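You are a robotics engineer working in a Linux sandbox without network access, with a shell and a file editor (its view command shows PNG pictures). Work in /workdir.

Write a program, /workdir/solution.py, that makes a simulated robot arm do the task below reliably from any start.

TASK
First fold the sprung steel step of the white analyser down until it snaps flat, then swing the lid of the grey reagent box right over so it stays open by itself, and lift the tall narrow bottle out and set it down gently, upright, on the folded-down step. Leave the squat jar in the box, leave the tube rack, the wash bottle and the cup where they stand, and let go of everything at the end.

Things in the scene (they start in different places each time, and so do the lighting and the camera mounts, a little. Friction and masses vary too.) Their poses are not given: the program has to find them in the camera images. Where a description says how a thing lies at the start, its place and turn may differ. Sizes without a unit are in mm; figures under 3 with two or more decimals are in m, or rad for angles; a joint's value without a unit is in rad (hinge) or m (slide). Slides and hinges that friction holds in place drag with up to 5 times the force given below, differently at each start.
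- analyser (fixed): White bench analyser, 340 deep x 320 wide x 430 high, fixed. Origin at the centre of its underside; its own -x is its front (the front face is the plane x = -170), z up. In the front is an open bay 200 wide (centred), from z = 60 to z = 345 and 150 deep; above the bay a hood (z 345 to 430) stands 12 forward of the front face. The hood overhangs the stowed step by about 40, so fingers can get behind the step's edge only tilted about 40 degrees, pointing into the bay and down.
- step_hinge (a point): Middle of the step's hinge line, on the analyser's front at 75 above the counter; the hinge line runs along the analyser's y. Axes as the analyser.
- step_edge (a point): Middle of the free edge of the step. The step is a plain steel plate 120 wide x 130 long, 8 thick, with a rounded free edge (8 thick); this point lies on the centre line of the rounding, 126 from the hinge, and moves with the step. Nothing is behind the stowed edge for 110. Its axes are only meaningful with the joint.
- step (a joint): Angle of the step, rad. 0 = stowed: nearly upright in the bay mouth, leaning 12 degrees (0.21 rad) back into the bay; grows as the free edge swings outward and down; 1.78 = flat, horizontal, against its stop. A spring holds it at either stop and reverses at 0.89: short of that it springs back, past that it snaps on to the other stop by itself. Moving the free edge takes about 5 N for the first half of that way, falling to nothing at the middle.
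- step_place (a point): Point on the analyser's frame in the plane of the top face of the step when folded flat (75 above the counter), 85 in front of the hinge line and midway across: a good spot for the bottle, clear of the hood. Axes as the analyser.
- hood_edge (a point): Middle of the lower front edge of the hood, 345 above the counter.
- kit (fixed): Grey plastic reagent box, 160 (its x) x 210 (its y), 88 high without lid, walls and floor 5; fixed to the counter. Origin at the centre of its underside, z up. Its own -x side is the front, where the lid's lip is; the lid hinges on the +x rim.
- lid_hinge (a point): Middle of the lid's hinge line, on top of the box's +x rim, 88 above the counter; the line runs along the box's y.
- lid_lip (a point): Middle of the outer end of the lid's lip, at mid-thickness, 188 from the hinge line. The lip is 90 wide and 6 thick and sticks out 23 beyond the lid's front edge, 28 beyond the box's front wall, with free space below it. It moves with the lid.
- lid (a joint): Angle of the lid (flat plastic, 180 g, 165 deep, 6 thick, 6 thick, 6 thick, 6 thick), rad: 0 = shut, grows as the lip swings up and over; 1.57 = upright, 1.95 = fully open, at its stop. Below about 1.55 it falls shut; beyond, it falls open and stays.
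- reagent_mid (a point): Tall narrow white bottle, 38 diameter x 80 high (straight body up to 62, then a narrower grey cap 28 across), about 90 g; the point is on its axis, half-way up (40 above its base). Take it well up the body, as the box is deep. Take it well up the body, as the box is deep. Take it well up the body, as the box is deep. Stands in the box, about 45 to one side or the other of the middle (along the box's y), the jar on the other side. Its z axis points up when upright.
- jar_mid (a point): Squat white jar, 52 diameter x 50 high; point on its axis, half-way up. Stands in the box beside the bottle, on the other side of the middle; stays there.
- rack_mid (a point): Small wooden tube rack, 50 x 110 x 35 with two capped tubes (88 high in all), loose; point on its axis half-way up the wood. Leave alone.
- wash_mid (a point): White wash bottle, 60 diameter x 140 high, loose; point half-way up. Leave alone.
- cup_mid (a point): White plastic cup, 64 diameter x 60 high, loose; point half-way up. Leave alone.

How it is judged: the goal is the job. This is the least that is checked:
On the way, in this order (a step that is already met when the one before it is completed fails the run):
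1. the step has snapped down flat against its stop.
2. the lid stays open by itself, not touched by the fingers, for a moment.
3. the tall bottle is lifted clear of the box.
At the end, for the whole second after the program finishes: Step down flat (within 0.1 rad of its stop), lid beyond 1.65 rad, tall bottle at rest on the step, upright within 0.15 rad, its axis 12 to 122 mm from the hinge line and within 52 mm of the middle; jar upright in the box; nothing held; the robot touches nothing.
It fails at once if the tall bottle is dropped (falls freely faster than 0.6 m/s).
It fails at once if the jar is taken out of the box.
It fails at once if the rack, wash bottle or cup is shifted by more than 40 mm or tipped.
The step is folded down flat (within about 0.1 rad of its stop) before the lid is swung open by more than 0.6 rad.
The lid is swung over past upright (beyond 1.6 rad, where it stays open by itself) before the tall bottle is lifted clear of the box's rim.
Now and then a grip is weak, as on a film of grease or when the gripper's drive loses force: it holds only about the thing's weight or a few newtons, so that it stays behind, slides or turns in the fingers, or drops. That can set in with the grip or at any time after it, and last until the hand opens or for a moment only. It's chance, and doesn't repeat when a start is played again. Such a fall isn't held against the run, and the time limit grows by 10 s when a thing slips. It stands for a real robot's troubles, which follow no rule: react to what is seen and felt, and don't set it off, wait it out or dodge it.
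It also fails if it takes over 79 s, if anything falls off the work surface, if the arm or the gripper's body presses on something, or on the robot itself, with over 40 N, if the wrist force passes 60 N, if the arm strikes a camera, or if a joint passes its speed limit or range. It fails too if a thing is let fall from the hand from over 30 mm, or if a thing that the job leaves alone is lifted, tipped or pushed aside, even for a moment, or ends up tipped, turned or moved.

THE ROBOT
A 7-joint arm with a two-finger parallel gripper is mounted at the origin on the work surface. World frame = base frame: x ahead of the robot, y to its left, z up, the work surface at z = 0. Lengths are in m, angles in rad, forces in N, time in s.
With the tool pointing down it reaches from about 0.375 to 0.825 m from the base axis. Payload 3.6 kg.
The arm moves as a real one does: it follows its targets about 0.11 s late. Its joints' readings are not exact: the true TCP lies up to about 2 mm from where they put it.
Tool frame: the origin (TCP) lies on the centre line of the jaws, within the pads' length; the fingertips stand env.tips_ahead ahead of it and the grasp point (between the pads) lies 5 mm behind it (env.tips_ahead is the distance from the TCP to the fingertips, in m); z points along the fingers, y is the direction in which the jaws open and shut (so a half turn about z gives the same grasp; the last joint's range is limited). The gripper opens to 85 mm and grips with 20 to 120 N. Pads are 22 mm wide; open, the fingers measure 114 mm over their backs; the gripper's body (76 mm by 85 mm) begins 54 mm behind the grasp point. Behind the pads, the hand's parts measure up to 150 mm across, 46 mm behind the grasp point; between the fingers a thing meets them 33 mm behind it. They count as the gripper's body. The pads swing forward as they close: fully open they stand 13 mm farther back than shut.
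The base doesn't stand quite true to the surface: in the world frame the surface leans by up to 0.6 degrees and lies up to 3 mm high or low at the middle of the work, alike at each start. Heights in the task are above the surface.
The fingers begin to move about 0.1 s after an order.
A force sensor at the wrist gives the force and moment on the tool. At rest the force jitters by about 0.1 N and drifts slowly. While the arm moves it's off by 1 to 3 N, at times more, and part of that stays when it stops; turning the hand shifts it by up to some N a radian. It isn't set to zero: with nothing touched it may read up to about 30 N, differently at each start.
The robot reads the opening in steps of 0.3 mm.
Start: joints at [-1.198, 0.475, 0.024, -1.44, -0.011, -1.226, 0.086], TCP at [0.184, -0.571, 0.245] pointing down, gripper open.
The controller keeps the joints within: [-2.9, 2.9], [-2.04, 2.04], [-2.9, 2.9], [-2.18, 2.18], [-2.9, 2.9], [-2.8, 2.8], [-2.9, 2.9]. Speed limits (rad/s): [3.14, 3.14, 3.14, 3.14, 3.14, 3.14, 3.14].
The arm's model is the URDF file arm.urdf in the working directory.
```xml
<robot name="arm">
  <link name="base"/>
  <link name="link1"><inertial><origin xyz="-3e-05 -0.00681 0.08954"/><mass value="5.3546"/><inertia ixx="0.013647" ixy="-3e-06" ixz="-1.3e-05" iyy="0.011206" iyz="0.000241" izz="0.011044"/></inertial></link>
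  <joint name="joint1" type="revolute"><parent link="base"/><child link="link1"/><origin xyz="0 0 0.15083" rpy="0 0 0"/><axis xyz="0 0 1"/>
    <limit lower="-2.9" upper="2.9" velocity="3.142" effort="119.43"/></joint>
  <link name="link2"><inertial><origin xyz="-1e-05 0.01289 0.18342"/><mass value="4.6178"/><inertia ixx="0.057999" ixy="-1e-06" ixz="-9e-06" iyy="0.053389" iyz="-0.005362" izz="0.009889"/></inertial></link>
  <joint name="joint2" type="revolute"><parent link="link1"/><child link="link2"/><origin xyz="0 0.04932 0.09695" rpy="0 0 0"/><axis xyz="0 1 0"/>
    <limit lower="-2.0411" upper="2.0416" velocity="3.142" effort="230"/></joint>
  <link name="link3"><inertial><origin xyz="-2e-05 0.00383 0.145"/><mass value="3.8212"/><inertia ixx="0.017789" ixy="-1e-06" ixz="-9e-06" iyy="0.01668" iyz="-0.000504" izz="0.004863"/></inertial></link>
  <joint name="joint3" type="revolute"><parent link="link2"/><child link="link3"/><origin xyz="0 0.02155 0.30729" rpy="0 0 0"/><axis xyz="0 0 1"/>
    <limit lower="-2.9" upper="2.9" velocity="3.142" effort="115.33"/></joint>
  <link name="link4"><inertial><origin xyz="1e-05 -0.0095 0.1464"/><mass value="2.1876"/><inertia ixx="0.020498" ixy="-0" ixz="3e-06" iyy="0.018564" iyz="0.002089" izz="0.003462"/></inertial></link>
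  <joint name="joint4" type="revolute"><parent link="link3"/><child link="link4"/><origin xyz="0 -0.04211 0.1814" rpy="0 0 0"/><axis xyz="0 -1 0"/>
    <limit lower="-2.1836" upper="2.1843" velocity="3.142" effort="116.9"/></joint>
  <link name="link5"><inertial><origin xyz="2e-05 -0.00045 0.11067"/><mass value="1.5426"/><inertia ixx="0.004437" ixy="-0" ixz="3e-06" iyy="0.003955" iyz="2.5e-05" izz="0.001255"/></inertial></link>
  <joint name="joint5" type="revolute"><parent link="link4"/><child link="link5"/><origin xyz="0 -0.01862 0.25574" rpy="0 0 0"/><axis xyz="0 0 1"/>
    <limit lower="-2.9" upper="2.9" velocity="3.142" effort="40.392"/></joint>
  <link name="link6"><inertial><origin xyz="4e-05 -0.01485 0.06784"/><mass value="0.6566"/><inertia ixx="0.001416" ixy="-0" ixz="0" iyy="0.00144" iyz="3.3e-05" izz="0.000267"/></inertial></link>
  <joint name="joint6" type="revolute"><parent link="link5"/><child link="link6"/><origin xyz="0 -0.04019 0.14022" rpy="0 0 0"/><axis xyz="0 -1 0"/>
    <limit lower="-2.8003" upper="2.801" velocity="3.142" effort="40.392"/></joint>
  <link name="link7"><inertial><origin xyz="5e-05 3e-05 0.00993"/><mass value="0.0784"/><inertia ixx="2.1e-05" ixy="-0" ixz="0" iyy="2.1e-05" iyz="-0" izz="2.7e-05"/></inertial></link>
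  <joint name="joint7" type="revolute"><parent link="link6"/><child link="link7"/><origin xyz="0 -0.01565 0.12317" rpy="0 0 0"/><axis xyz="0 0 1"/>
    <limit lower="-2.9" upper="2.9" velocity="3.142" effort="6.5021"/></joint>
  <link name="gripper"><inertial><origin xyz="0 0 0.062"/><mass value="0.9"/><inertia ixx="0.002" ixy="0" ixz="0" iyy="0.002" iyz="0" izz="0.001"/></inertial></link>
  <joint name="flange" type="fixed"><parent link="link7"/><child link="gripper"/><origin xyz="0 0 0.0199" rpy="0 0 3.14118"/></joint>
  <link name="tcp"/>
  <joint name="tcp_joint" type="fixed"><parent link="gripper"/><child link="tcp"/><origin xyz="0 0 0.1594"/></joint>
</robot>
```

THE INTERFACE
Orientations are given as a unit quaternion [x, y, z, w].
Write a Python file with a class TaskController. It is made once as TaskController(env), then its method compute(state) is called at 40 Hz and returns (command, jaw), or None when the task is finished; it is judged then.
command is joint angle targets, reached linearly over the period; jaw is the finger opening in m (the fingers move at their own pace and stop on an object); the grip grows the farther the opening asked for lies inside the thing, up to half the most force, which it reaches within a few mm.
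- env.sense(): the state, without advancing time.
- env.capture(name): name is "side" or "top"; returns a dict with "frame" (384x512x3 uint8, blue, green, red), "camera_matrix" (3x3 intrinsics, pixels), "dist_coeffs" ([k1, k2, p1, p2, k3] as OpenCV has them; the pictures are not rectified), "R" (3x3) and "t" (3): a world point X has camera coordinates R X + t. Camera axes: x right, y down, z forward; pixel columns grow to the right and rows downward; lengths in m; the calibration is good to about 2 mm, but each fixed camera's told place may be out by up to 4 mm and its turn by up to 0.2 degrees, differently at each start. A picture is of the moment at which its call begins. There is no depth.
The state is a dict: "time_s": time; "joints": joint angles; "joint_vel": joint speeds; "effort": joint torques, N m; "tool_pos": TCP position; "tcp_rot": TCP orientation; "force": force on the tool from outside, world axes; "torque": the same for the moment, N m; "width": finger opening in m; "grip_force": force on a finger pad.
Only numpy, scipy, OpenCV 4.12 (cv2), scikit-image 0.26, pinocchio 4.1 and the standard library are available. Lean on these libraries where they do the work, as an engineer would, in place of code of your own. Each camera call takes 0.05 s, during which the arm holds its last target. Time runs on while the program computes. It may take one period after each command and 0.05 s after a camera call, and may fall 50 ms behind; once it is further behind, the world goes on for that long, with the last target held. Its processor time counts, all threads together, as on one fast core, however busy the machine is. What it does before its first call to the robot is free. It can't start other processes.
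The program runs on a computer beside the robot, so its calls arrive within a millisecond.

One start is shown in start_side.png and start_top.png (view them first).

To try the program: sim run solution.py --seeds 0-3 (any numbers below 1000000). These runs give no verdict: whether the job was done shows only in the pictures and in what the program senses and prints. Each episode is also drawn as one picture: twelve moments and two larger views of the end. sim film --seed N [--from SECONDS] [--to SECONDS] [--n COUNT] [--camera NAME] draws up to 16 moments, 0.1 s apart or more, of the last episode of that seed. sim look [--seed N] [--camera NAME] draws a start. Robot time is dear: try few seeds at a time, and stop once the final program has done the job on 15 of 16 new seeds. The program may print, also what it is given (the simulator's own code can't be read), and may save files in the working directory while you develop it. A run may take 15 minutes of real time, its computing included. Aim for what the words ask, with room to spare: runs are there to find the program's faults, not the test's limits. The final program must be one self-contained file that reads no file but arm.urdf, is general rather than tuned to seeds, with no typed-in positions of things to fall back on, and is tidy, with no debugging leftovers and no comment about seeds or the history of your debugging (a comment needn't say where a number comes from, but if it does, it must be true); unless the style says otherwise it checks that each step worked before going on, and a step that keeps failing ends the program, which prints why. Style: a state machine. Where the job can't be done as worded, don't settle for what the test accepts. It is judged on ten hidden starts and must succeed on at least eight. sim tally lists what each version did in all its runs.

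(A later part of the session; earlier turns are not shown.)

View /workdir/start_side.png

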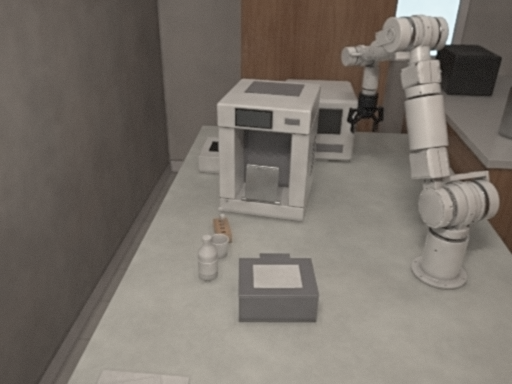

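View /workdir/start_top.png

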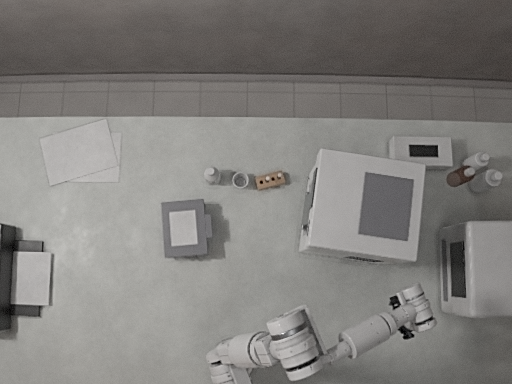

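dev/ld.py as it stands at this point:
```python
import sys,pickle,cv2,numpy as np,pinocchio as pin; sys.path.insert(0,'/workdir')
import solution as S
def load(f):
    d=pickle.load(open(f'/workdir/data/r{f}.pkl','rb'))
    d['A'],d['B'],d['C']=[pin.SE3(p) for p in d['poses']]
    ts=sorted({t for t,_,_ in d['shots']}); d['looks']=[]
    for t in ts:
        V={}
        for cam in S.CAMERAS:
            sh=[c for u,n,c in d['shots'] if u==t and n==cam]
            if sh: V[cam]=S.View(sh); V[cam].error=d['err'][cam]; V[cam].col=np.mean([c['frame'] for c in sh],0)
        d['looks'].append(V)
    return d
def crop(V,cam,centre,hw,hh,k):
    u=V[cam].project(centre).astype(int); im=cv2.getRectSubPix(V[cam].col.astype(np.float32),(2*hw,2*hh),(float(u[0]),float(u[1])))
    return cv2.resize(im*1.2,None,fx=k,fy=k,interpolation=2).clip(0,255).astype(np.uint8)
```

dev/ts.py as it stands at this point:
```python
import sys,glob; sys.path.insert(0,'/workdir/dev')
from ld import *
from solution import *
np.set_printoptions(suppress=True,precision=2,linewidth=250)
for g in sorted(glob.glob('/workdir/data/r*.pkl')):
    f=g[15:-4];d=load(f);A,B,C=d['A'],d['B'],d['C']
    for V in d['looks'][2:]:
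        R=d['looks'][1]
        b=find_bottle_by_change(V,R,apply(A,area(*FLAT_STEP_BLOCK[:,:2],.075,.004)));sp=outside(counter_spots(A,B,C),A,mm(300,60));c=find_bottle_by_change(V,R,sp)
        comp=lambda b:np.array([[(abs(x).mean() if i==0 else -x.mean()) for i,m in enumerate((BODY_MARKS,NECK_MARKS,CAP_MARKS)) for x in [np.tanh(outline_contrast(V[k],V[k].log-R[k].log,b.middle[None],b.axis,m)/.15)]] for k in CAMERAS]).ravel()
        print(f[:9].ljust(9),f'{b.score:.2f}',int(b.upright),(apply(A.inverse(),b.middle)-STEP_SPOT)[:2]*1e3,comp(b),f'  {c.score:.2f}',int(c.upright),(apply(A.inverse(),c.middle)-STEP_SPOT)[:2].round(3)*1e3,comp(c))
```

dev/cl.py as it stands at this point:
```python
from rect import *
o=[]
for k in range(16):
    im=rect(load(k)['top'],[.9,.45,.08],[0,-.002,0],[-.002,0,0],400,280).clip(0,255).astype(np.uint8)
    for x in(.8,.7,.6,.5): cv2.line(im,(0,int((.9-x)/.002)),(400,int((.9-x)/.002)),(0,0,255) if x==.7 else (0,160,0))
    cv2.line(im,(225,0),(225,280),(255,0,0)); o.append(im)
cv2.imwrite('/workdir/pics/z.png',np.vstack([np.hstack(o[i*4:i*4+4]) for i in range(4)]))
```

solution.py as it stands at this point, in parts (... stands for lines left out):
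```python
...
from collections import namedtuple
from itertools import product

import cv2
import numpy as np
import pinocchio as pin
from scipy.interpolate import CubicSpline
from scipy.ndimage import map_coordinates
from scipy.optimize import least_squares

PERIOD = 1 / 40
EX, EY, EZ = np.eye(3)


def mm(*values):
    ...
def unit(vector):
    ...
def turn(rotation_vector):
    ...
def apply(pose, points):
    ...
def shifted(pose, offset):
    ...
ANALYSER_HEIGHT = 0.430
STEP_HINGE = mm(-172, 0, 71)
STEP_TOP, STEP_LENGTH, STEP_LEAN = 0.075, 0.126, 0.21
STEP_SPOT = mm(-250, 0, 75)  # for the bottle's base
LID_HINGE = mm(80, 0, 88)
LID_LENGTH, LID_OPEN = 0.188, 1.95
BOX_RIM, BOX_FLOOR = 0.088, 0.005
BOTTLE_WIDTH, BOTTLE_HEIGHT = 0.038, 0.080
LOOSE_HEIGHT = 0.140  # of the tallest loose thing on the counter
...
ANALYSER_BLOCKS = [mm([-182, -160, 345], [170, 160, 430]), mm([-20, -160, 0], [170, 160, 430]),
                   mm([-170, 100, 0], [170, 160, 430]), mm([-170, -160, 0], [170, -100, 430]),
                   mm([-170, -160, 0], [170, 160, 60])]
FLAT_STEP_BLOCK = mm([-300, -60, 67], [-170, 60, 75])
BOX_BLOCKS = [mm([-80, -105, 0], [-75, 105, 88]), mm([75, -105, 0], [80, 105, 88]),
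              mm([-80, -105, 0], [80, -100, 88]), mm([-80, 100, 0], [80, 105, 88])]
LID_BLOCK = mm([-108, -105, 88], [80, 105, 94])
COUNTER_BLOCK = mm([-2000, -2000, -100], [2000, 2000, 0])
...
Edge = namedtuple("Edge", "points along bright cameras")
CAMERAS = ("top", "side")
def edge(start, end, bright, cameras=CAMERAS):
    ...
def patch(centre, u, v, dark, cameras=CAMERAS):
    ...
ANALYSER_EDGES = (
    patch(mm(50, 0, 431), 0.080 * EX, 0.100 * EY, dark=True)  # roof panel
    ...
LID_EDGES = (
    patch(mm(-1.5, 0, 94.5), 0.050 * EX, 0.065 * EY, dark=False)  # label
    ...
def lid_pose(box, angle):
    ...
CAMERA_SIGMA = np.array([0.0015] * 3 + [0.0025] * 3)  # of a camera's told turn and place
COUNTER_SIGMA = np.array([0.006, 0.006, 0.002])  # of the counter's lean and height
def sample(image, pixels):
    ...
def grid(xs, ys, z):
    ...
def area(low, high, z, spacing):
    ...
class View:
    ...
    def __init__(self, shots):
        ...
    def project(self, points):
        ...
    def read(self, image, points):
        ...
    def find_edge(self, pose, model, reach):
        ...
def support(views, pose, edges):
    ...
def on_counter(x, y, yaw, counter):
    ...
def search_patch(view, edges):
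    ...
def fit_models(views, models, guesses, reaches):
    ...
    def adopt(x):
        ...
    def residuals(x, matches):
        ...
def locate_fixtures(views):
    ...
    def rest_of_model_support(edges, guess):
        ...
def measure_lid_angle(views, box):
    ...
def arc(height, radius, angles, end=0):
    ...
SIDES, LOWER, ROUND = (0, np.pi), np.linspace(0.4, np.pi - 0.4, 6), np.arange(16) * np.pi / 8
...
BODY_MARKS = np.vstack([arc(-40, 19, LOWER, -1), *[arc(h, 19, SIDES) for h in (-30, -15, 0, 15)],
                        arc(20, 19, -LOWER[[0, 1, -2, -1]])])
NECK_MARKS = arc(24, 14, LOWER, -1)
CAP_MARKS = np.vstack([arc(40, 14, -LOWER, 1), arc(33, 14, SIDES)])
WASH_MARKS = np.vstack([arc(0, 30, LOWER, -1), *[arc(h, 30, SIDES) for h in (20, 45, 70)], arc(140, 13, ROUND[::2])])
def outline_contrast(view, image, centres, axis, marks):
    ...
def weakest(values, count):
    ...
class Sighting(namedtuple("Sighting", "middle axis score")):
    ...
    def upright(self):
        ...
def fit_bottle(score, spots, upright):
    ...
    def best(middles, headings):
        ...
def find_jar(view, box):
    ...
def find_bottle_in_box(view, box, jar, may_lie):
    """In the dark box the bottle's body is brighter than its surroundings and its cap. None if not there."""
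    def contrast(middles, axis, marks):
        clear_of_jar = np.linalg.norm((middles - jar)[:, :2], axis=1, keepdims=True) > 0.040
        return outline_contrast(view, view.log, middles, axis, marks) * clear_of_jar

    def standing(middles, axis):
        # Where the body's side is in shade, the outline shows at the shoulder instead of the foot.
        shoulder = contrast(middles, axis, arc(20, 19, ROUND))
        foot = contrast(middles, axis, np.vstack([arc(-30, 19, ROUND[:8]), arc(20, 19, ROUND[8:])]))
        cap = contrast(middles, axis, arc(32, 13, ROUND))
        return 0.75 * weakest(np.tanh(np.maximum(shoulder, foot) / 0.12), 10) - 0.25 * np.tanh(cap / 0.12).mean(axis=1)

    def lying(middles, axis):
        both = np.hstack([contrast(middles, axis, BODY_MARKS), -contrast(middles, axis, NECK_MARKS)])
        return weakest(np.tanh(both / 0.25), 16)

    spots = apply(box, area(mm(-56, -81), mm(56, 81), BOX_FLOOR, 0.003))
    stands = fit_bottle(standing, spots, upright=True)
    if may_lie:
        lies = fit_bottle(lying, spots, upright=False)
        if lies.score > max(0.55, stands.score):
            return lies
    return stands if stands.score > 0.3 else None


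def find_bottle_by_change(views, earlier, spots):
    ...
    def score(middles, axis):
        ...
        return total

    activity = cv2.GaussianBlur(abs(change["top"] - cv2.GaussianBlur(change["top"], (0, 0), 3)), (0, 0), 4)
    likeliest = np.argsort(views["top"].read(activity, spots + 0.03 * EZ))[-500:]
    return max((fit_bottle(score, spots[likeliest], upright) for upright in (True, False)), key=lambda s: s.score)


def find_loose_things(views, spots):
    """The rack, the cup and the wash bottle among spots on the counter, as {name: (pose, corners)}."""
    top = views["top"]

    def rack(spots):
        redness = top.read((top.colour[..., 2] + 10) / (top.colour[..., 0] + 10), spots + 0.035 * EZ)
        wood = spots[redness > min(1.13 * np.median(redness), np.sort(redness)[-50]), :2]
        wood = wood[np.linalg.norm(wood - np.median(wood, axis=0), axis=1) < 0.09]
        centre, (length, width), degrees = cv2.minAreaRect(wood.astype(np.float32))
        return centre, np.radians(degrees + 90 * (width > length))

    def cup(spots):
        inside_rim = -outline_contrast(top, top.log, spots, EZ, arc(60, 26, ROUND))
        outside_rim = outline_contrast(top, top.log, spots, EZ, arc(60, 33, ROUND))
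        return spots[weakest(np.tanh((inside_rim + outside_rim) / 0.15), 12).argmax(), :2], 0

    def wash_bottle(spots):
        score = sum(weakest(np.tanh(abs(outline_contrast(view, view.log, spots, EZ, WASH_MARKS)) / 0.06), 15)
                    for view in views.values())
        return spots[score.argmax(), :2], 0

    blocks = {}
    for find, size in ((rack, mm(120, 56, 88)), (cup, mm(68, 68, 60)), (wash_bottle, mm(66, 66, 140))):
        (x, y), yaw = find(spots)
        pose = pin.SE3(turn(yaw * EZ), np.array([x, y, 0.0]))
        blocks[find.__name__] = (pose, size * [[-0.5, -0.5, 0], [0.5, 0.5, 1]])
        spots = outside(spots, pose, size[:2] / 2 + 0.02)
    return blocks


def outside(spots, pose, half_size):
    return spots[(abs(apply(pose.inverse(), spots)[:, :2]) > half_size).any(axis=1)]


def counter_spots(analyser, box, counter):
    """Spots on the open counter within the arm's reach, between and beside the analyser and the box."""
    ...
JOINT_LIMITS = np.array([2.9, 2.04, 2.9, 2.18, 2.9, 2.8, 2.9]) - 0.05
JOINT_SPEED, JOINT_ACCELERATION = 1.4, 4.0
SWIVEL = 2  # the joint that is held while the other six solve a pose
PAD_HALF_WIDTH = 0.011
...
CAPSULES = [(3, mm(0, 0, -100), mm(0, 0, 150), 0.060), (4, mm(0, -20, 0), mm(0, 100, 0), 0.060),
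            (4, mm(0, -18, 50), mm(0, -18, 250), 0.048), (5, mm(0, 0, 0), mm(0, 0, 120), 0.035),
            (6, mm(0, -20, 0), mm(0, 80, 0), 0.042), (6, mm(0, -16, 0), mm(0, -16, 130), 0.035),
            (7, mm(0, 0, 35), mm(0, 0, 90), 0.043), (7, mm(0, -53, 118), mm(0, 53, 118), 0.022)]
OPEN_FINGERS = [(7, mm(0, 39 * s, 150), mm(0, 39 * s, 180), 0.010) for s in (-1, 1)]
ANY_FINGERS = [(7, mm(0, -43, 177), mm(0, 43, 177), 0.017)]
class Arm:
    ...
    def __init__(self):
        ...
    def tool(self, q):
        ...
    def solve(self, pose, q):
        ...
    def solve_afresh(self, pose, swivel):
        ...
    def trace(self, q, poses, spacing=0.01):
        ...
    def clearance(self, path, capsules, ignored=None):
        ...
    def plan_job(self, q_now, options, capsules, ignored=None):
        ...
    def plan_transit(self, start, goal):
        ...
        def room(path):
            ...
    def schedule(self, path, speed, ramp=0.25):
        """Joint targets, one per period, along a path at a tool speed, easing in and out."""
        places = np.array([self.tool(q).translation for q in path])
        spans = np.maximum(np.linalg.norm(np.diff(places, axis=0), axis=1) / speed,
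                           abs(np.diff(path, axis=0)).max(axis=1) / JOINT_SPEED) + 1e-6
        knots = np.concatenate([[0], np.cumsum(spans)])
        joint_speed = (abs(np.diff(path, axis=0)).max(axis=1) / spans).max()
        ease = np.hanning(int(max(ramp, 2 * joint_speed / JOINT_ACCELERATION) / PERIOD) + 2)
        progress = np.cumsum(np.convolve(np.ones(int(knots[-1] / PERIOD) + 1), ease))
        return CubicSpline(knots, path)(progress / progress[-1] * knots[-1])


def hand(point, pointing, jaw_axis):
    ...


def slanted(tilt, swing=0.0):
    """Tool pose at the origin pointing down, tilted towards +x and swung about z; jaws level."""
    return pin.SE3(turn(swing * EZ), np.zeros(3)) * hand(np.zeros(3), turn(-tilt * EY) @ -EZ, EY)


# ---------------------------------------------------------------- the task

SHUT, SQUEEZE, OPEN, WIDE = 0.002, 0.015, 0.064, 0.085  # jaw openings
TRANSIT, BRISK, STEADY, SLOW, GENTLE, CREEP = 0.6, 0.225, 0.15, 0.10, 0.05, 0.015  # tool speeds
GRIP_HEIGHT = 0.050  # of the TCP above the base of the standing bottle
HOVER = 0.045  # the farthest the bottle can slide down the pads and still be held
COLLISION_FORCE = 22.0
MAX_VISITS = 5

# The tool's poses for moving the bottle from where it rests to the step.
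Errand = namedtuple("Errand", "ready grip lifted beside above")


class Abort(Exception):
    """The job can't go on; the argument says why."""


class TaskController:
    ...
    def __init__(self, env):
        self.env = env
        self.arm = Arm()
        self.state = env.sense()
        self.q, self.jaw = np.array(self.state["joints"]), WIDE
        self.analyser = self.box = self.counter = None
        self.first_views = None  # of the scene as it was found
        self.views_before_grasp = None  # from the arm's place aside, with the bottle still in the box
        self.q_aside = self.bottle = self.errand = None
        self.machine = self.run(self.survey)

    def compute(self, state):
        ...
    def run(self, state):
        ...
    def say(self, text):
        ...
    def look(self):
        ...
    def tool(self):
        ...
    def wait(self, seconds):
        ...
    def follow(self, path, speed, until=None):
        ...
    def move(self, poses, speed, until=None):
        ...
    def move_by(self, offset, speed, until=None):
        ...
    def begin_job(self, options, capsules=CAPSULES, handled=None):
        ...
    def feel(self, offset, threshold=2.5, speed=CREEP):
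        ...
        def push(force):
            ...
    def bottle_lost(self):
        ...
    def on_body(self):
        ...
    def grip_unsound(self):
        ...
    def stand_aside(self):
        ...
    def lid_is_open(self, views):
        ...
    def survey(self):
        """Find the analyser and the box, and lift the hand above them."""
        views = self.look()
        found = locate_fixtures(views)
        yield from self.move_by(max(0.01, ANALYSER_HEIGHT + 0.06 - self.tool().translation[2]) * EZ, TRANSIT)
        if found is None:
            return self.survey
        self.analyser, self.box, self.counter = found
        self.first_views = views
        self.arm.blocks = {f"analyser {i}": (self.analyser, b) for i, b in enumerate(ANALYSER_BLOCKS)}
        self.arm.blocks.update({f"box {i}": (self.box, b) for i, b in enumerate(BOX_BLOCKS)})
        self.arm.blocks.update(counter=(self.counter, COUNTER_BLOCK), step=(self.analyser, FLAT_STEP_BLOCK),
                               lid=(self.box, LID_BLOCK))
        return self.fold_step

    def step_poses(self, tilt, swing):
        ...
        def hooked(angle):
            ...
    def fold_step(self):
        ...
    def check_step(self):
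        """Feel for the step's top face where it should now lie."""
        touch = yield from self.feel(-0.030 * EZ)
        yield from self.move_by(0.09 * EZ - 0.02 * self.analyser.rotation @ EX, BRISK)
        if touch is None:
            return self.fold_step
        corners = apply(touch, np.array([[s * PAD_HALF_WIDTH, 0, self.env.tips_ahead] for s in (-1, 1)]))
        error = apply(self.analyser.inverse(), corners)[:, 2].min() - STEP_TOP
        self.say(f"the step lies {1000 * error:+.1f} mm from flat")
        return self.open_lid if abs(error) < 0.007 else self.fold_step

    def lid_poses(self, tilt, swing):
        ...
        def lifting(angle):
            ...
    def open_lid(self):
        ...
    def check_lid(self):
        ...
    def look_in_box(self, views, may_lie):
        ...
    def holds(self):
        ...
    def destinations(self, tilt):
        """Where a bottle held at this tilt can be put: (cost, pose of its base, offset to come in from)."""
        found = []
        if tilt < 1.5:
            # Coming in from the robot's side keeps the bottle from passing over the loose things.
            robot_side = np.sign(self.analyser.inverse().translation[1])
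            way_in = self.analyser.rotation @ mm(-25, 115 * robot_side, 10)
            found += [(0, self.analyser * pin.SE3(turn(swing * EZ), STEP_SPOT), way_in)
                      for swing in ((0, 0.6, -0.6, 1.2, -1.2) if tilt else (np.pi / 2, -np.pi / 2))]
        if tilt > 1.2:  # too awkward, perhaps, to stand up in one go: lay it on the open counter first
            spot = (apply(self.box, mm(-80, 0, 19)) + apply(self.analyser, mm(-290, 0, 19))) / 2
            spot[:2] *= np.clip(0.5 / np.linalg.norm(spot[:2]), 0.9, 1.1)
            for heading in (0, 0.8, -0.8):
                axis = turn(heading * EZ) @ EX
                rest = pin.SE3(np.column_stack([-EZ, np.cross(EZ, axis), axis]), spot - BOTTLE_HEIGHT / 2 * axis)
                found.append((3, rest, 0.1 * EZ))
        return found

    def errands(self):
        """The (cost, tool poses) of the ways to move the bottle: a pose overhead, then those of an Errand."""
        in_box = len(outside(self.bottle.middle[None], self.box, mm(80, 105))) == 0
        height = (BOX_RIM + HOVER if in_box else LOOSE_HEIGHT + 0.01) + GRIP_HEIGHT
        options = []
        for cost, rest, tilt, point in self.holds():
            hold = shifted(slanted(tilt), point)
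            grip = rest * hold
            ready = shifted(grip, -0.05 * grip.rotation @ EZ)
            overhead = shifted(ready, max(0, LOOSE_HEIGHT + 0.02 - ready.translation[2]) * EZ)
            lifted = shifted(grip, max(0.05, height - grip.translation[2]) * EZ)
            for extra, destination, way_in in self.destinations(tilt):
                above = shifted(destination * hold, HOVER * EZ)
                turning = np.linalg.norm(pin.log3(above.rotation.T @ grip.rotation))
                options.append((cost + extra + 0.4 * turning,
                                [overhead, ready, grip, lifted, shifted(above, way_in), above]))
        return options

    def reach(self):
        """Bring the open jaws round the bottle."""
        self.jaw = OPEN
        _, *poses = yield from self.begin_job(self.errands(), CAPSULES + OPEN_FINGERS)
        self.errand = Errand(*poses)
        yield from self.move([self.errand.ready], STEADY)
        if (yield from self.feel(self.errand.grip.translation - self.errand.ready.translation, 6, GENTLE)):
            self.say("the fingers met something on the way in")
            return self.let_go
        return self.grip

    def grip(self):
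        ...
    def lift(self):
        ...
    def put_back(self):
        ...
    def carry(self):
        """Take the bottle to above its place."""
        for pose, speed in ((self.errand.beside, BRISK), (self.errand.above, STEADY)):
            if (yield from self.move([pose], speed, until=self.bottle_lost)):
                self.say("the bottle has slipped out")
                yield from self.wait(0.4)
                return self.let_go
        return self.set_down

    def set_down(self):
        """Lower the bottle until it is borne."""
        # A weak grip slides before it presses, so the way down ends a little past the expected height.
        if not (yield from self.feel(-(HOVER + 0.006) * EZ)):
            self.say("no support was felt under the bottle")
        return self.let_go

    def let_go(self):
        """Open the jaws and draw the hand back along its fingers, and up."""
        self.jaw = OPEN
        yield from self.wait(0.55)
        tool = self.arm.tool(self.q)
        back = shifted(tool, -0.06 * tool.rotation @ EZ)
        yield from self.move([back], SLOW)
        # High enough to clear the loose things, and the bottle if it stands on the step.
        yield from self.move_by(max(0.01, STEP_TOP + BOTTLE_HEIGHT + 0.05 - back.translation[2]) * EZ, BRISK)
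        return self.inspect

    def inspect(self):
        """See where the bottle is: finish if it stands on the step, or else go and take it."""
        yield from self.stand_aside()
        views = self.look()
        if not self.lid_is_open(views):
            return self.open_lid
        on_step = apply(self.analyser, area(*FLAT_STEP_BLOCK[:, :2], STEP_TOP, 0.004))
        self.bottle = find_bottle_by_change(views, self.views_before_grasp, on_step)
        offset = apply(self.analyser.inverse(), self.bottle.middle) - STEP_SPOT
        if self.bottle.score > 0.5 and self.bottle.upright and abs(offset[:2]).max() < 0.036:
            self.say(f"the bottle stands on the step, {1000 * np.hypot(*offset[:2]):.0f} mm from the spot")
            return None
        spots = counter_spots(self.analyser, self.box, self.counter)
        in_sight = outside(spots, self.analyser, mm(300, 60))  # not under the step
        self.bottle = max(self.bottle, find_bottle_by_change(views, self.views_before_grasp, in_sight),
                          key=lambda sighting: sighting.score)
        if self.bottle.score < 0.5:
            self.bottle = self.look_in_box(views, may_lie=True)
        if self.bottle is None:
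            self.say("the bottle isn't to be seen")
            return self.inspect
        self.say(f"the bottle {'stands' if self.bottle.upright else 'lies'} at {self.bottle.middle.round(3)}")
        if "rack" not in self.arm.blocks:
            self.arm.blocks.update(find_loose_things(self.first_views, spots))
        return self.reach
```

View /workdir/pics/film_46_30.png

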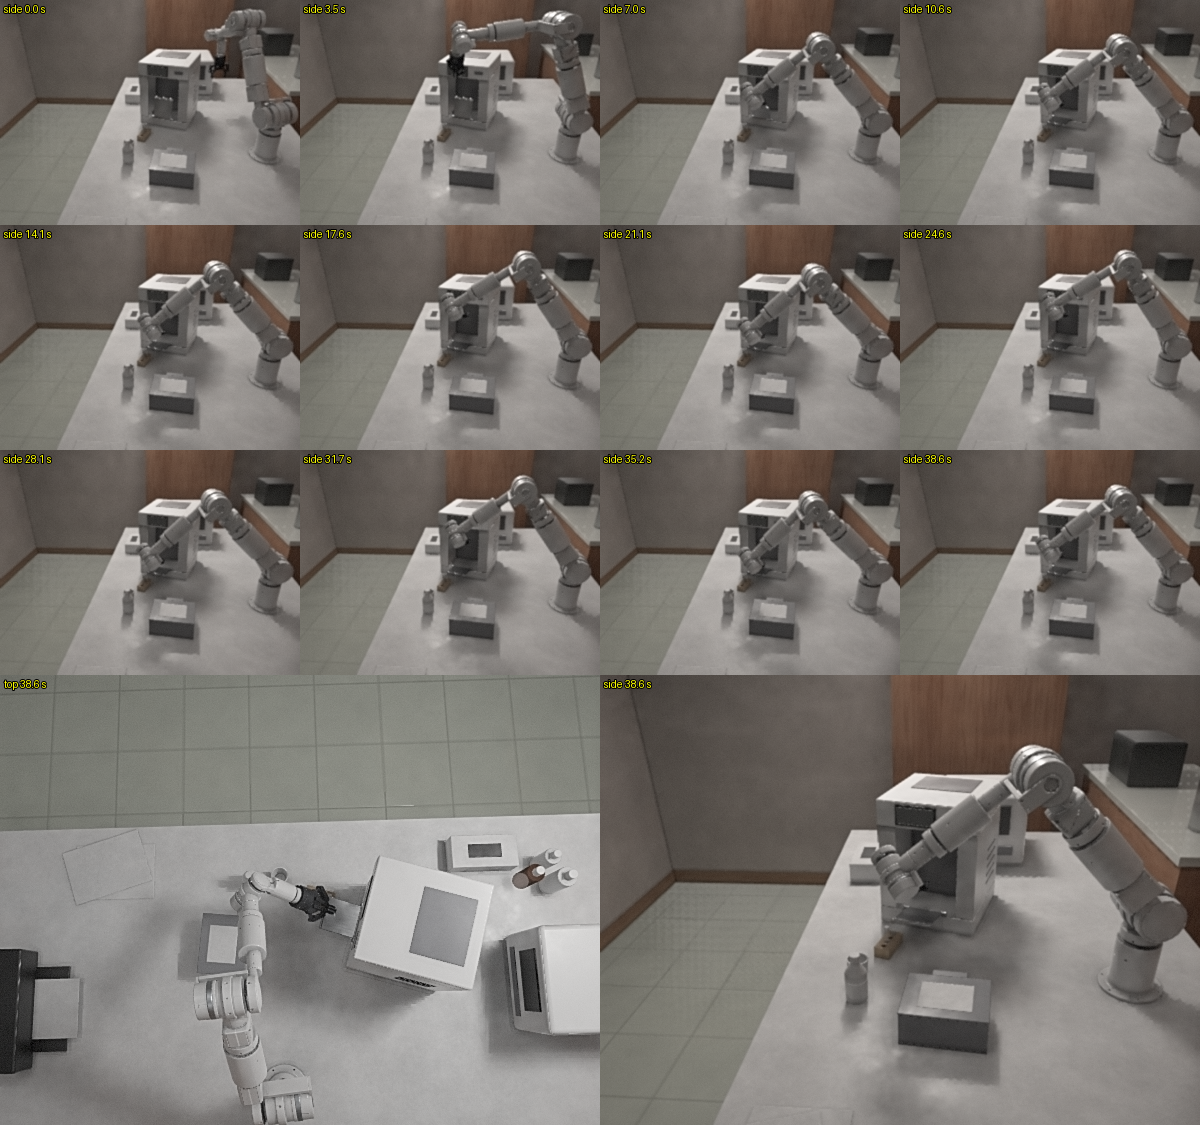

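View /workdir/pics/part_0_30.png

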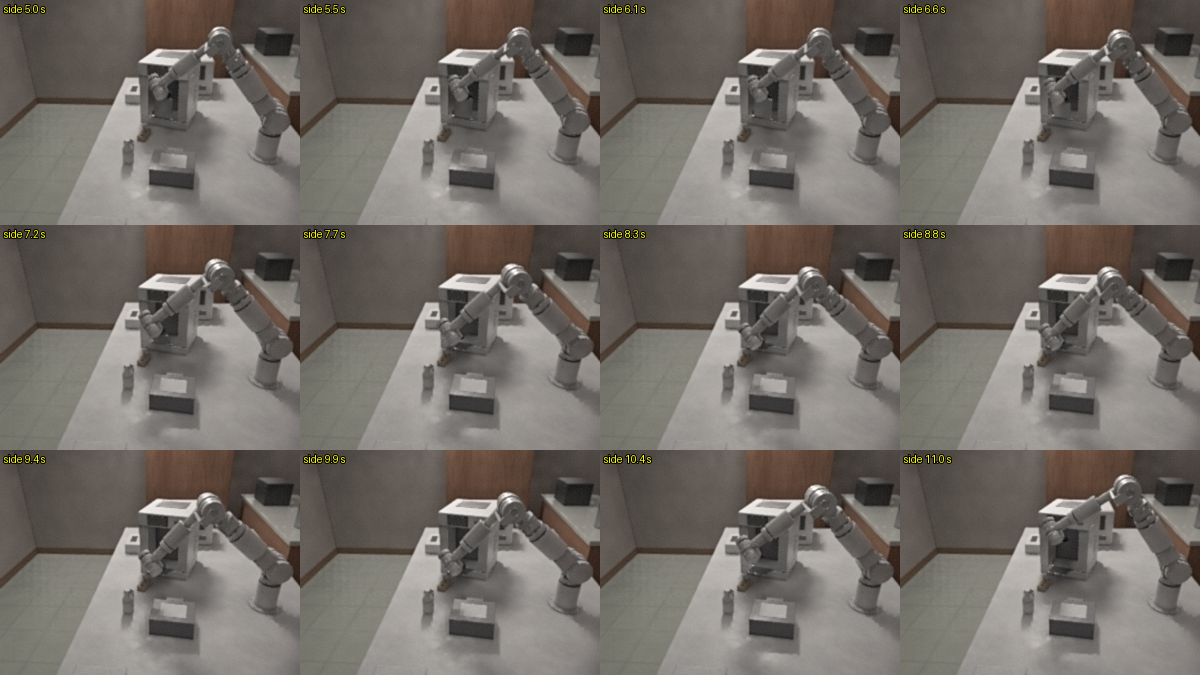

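```bash
cd /workdir; cat > dev/rk.py <<'E'
import sys,glob; sys.path.insert(0,'/workdir/dev')
from ld import *
from solution import *
o=[]
fs=sys.argv[1:] or [g[15:-4] for g in sorted(glob.glob('/workdir/data/r*.pkl'))]
for f in fs:
    d=load(f);A,B,C=d['A'],d['B'],d['C'];F=d['looks'][0]
    pose,c=find_loose_things(F,counter_spots(A,B,C))['rack']
    ends=apply(A.inverse()*pose,np.array([[.04,0,0],[-.04,0,0]]));e=ends[ends[:,0].argmax()]
    gap=np.linalg.norm(e[:2]-np.clip(e[:2],*FLAT_STEP_BLOCK[:,:2]))
    if gap>.03: continue
    print(f,(e*1e3).round(),round(gap*1e3))
    G=apply(A,grid(np.arange(-420,-220,.7)/1e3,np.arange(130,-50,-.7)/1e3,.088));r=[]
    for V in(F,d['looks'][-1]):
        a=np.stack([V['top'].read(V['top'].colour[...,i],G) for i in range(3)],-1).clip(0,255).astype(np.uint8).copy()
        cv2.rectangle(a,(int(118/.7),100),(400,int(190/.7)),(0,0,255));r.append(a)
    r.append(np.clip(128+2*(r[1].astype(int)-r[0]),0,255).astype(np.uint8));cv2.putText(r[0],f,(3,14),0,.5,(0,0,255));o.append(np.hstack(r))
print(len(o),'of',len(fs))
if o:
    o+=[0*o[0]]*(len(o)%2)
    cv2.imwrite('/workdir/pics/z.png',np.vstack([np.hstack(o[i:i+2]) for i in range(0,len(o),2)]))
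E
python3 dev/rk.py
```

View /workdir/pics/z.png

```text
24307.354 [-322.  -27.   -1.] 22
24478.648 [-322.  -27.   -1.] 22
35bebb [-283.   82.   -3.] 22
3d263f [-280.   88.   -4.] 28
6f89ff [-285.   62.   -4.] 2
70e777 [-279.   88.   -1.] 28
7e47ce [-328.    2.   -1.] 28
a8063c [-301.    9.   -0.] 1
8 of 29
```

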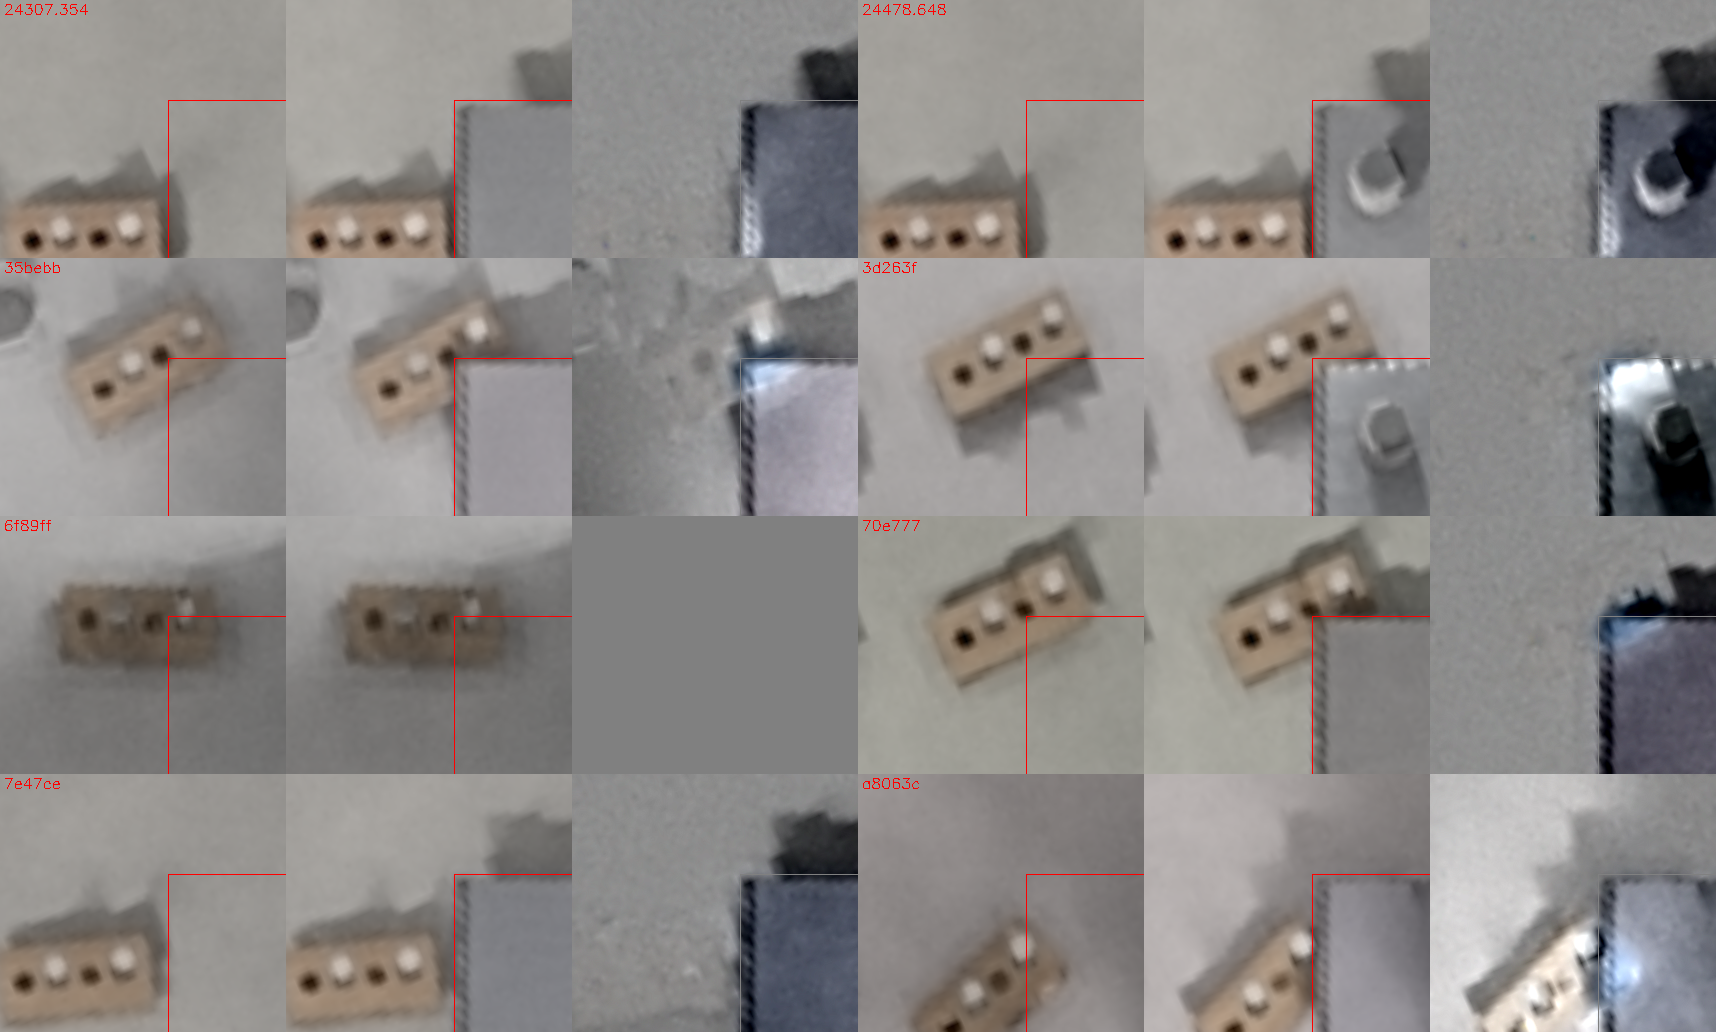

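```bash
cd /workdir; python3 - <<'E'
s=open('solution.py').read()
def rep(a,b,n=1):
    global s
    assert s.count(a)==n,(a,s.count(a))
    s=s.replace(a,b)
def between(a,b,new):
    global s
    i=s.index(a); j=s.index(b,i) if b else len(s)
    s=s[:i]+new+s[j:]
between("def find_loose_things","def outside(",'''def find_rack(views, spots):
    """The pose of the wooden rack, with x along it."""
    top = views["top"]
    redness = top.read((top.colour[..., 2] + 10) / (top.colour[..., 0] + 10), spots + 0.035 * EZ)
    wood = spots[redness >= min(1.13 * np.median(redness), np.sort(redness)[-50]), :2]
    distance = np.linalg.norm(wood - np.median(wood, axis=0), axis=1)
    (x, y), (length, width), degrees = cv2.minAreaRect(wood[distance < distance.min() + 0.09].astype(np.float32))
    return pin.SE3(turn(np.radians(degrees + 90 * (width > length)) * EZ), np.array([x, y, 0.0]))


def find_cup(views, spots):
    top = views["top"]
    inner, outer = (outline_contrast(top, top.log, spots, EZ, arc(60, radius, ROUND)) for radius in (26, 33))
    return pin.SE3(np.eye(3), spots[weakest(np.tanh((outer - inner) / 0.15), 12).argmax()])


def find_wash_bottle(views, spots):
    score = sum(weakest(np.tanh(abs(outline_contrast(view, view.log, spots, EZ, WASH_MARKS)) / 0.06), 15)
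                for view in views.values())
    return pin.SE3(np.eye(3), spots[score.argmax()])


def find_loose_things(views, spots):
    """The things to be left alone, among spots on the counter, as solid blocks."""
    blocks = {}
    for name, find, size in (("rack", find_rack, mm(120, 56, 88)), ("cup", find_cup, mm(68, 68, 60)),
                             ("wash bottle", find_wash_bottle, mm(66, 66, 140))):
        pose = find(views, spots)
        blocks[name] = (pose, size * [[-0.5, -0.5, 0], [0.5, 0.5, 1]])
        spots = outside(spots, pose, size[:2] / 2 + 0.02)
    return blocks


def tube_blocks_step(views, analyser, spots):
    """Whether the tube in the rack's end hole stands well within the sweep of the step."""
    ends = apply(find_rack(views, spots), mm([-40, 0, 88], [40, 0, 88]))
    tube = apply(analyser.inverse(), ends[views["top"].read(views["top"].grey, ends).argmax()])
    return (np.minimum(tube - FLAT_STEP_BLOCK[0], FLAT_STEP_BLOCK[1] - tube)[:2] > 0.005).all()


''')
rep("""        self.first_views = views
""","""        self.first_views = views
        self.spots = counter_spots(self.analyser, self.box, self.counter)
        if tube_blocks_step(views, self.analyser, self.spots):
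            raise Abort("a tube stands where the step must go, and its rack is not to be moved")
""")
rep("        self.analyser = self.box = self.counter = None\n","        self.analyser = self.box = self.counter = self.spots = None\n")
rep("""        return self.open_lid if abs(error) < 0.007 else self.fold_step
""","""        if error > 0.006:
            raise Abort("something under the step holds it up, and the loose things are not to be moved")
        return self.open_lid
""")
rep("self.feel(-0.030 * EZ)","self.feel(-0.033 * EZ)")
rep("stands.score > 0.3 ","stands.score > 0.35 ")
between("        spots = counter_spots(self.analyser, self.box, self.counter)\n        in_sight","        self.say(f\"the bottle {'stands'",'''        in_sight = outside(self.spots, self.analyser, mm(300, 60))  # not under the step
        self.bottle = max(self.bottle, find_bottle_by_change(views, self.views_before_grasp, in_sight),
                          key=lambda sighting: sighting.score)
        if self.bottle.score < 0.55:  # as it is, too, where the lid hides the bottle from the side camera
            self.bottle = self.look_in_box(views, may_lie=True) or self.bottle
        if self.bottle.score < 0.35:
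            self.say("the bottle isn't to be seen")
            return self.inspect
''')
rep("find_loose_things(self.first_views, spots))","find_loose_things(self.first_views, self.spots))")
rep("mm(-25, 115 * robot_side, 10)","mm(-110, 75 * robot_side, 8)")
between("        for pose, speed in ((self.errand.beside","    def set_down",'''        if (yield from self.move([self.errand.beside, self.errand.above], BRISK, until=self.bottle_lost)):
            self.say("the bottle has slipped out")
            yield from self.wait(0.4)
            return self.let_go
        return self.set_down

''')
rep('"ready grip lifted beside above"','"overhead ready grip lifted beside above placed withdrawn"')
rep("""        _, *poses = yield from self.begin_job(self.errands(), CAPSULES + OPEN_FINGERS)
        self.errand = Errand(*poses)
""","""        self.errand = Errand(*(yield from self.begin_job(self.errands(), CAPSULES + OPEN_FINGERS)))
""")
rep('"""The (cost, tool poses) of the ways to move the bottle: a pose overhead, then those of an Errand."""','"""The ways to move the bottle, as (cost, Errand)."""')
rep("ready = shifted(grip, -0.05 * grip.rotation @ EZ)","ready = drawn_back(grip)")
between("                above = shifted(destination * hold","        return options",'''                placed = destination * hold
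                above = shifted(placed, HOVER * EZ)
                turning = np.linalg.norm(pin.log3(placed.rotation.T @ grip.rotation))
                options.append((cost + extra + 0.4 * turning, Errand(
                    overhead, ready, grip, lifted, shifted(above, way_in), above, placed, drawn_back(placed))))
''')
rep('''# ---------------------------------------------------------------- the task''','''def drawn_back(pose):
    """The tool pose with the fingers withdrawn from what they were round."""
    return shifted(pose, -0.05 * pose.rotation @ EZ)


# -------------------------------------------------------------------- the task''')
between("        tool = self.arm.tool(self.q)\n        back = shifted","    def inspect",'''        back = self.arm.trace(self.q, [drawn_back(self.arm.tool(self.q))])
        if back is not None:
            yield from self.follow(back, SLOW)
        # High enough to clear the loose things, and the bottle if it stands on the step.
        rise = STEP_TOP + BOTTLE_HEIGHT + 0.05 - self.arm.tool(self.q).translation[2]
        yield from self.move_by(max(0.01, rise) * EZ, BRISK)
        return self.inspect

''')
rep('''        progress = np.cumsum(np.convolve(np.ones(int(knots[-1] / PERIOD) + 1), ease))
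        return CubicSpline(knots, path)(progress / progress[-1] * knots[-1])
''','''        even = CubicSpline(knots, path)(np.linspace(0, knots[-1], int(knots[-1] / PERIOD) + 2))
        padded = np.pad(even, ((len(ease) // 2 - 1, len(ease) // 2), (0, 0)), mode="edge")
        return convolve1d(padded, ease / ease.sum(), axis=0, mode="nearest")
''')
rep("easing in and out.","with its ends and corners eased.")
rep("import map_coordinates","import convolve1d, map_coordinates")
open('solution.py','w').write(s)
E
export OMP_NUM_THREADS=1; python3 dev/off2.py > dev/o2.txt &
python3 - <<'E'
import sys,glob; sys.path.insert(0,'dev')
from ld import *
from solution import *
for g in sorted(glob.glob('/workdir/data/r*.pkl')):
    f=g[15:-4];d=load(f);A,B,C=d['A'],d['B'],d['C'];sp=counter_spots(A,B,C)
    if tube_blocks_step(d['looks'][0],A,sp): print('blocked',f)
    if f=='1b271f': print(find_bottle_by_change(d['looks'][-1],d['looks'][1],outside(sp,A,mm(300,60))))
a=Arm();q=np.array([0,.4,0,-1.7,0,-1,0.])
for dz,v in((.1,.15),(.001,.015),(1e-5,.2),(-.05,.015)):
    p=a.trace(q,[shifted(a.tool(q),dz*EZ)]);T=a.schedule(p,v);print(len(T),abs(T[0]-p[0]).max(),abs(T[-1]-p[-1]).max())
E
wait; cat dev/o2.txt
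```

```text
Sighting(middle=array([0.57099007, 0.02047421, 0.04217462]), axis=array([0., 0., 1.]), score=np.float32(0.45091665))
39 4.440892098500626e-16 4.440892098500626e-16
15 4.440892098500626e-16 2.220446049250313e-16
13 4.440892098500626e-16 4.440892098500626e-16
146 4.440892098500626e-16 3.3306690738754696e-16
0 9(0.6) 7(0.5) 16(0.1) | 22(0.0) 22(0.0) 13(0.6) 14(0.6) 13(0.4) 11(0.5) 14(0.7) 13(0.5) 13(0.2) | second: 13(0.4) 13(0.4) 13(0.6)
1 9(0.5) 7(0.3) 16(0.1) | 20(0.1) 22(0.0) 13(0.4) 13(0.6) 6(0.4) R13(0.7) 13(0.4) 13(0.4) FAIL(0.8) | second: 13(0.4) 13(0.4) 13(0.5)
2 9(0.7) 7(0.3) 16(0.1) | 15(0.1) 22(0.0) R13(1.1) 13(0.3) 14(0.5) 13(0.4) FAIL(1.0) 13(0.3) R13(0.9) | second: 14(0.3) 14(0.4) 14(0.6)
3 9(0.5) 7(0.3) 16(0.1) | 22(0.0) 22(0.0) 13(0.5) 13(0.6) FAIL(0.8) R13(0.7) 13(0.2) 13(0.4) 13(0.6) | second: 13(0.4) 13(0.4) 13(0.5)
4 9(0.9) 7(0.3) 16(0.2) | 22(0.4) 16(0.4) R10(0.9) 13(0.5) R4(0.5) 13(0.6) FAIL(1.0) 13(0.3) 13(0.6) | second: 13(0.4) 14(0.5) 13(0.6)
5 9(0.5) 7(0.3) 16(0.1) | 5(1.1) 22(0.0) 13(0.2) FAIL(1.0) 14(0.4) 13(0.3) 13(0.6) 14(0.3) FAIL(0.6) | second: 13(0.4) 14(0.4) 13(0.5)
6 9(0.6) 7(0.3) 16(0.1) | 22(0.0) 22(0.0) 10(0.4) FAIL(0.7) 13(0.7) 13(0.4) 14(0.2) R13(0.2) 13(0.6) | second: 14(0.3) 14(0.4) 14(0.6)
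7 9(0.5) 7(0.4) 16(0.1) | 22(0.1) 5(0.6) R13(1.0) 13(0.4) 13(0.6) R3(0.8) FAIL(0.7) R13(0.6) 12(0.6) | second: 14(0.3) 14(0.4) 14(0.6)
8 9(0.5) 7(0.2) 16(0.1) | FAIL(0.9) 22(0.0) 13(0.4) FAIL(0.6) FAIL(0.6) R5(0.6) 13(0.6) 13(0.5) FAIL(0.4) | second: 14(0.3) 13(0.4) 13(0.5)
9 9(0.5) 7(0.3) 16(0.1) | 22(0.0) 22(0.0) R12(0.8) R13(0.8) 13(0.3) 13(0.6) 13(0.4) 13(0.5) R13(0.7) | second: 14(0.3) 14(0.4) 13(0.5)
10 9(0.4) 7(0.4) 16(0.1) | 22(0.0) 22(0.0) R13(0.9) 7(0.3) 13(0.7) FAIL(0.6) 13(0.6) 13(0.2) R13(1.0) | second: 13(0.4) 13(0.5) 13(0.5)
11 9(0.7) 7(0.3) 16(0.1) | 22(0.0) 22(0.0) 13(0.5) 2(0.5) 13(0.4) 12(0.7) 13(0.3) 13(0.2) 13(0.5) | second: 14(0.4) 14(0.5) 13(0.6)
12 9(0.5) 7(0.3) 16(0.1) | 19(0.1) 22(0.2) 13(0.2) FAIL(0.7) R13(0.3) 5(0.5) 13(0.2) 13(0.4) 13(0.4) | second: 5(0.4) 13(0.5) 5(0.6)
13 9(0.7) 7(0.3) 16(0.2) | 22(0.0) 18(0.2) R12(0.6) 13(0.7) 13(0.2) 13(0.4) 13(0.5) 13(0.2) 13(0.2) | second: 13(0.3) 14(0.4) 13(0.6)
14 9(0.6) 7(0.3) 16(0.1) | 19(0.1) 21(0.0) 13(0.5) 13(0.3) 13(0.6) FAIL(0.5) 13(0.4) FAIL(0.8) FAIL(0.8) | second: 14(0.4) 14(0.4) 14(0.5)
15 9(0.6) 7(0.3) 16(0.1) | 22(0.0) 22(0.0) 13(0.6) 13(0.7) 13(0.1) 14(0.3) 13(0.4) 13(0.5) R13(0.7) | second: 14(0.3) 14(0.5) 14(0.7)
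```

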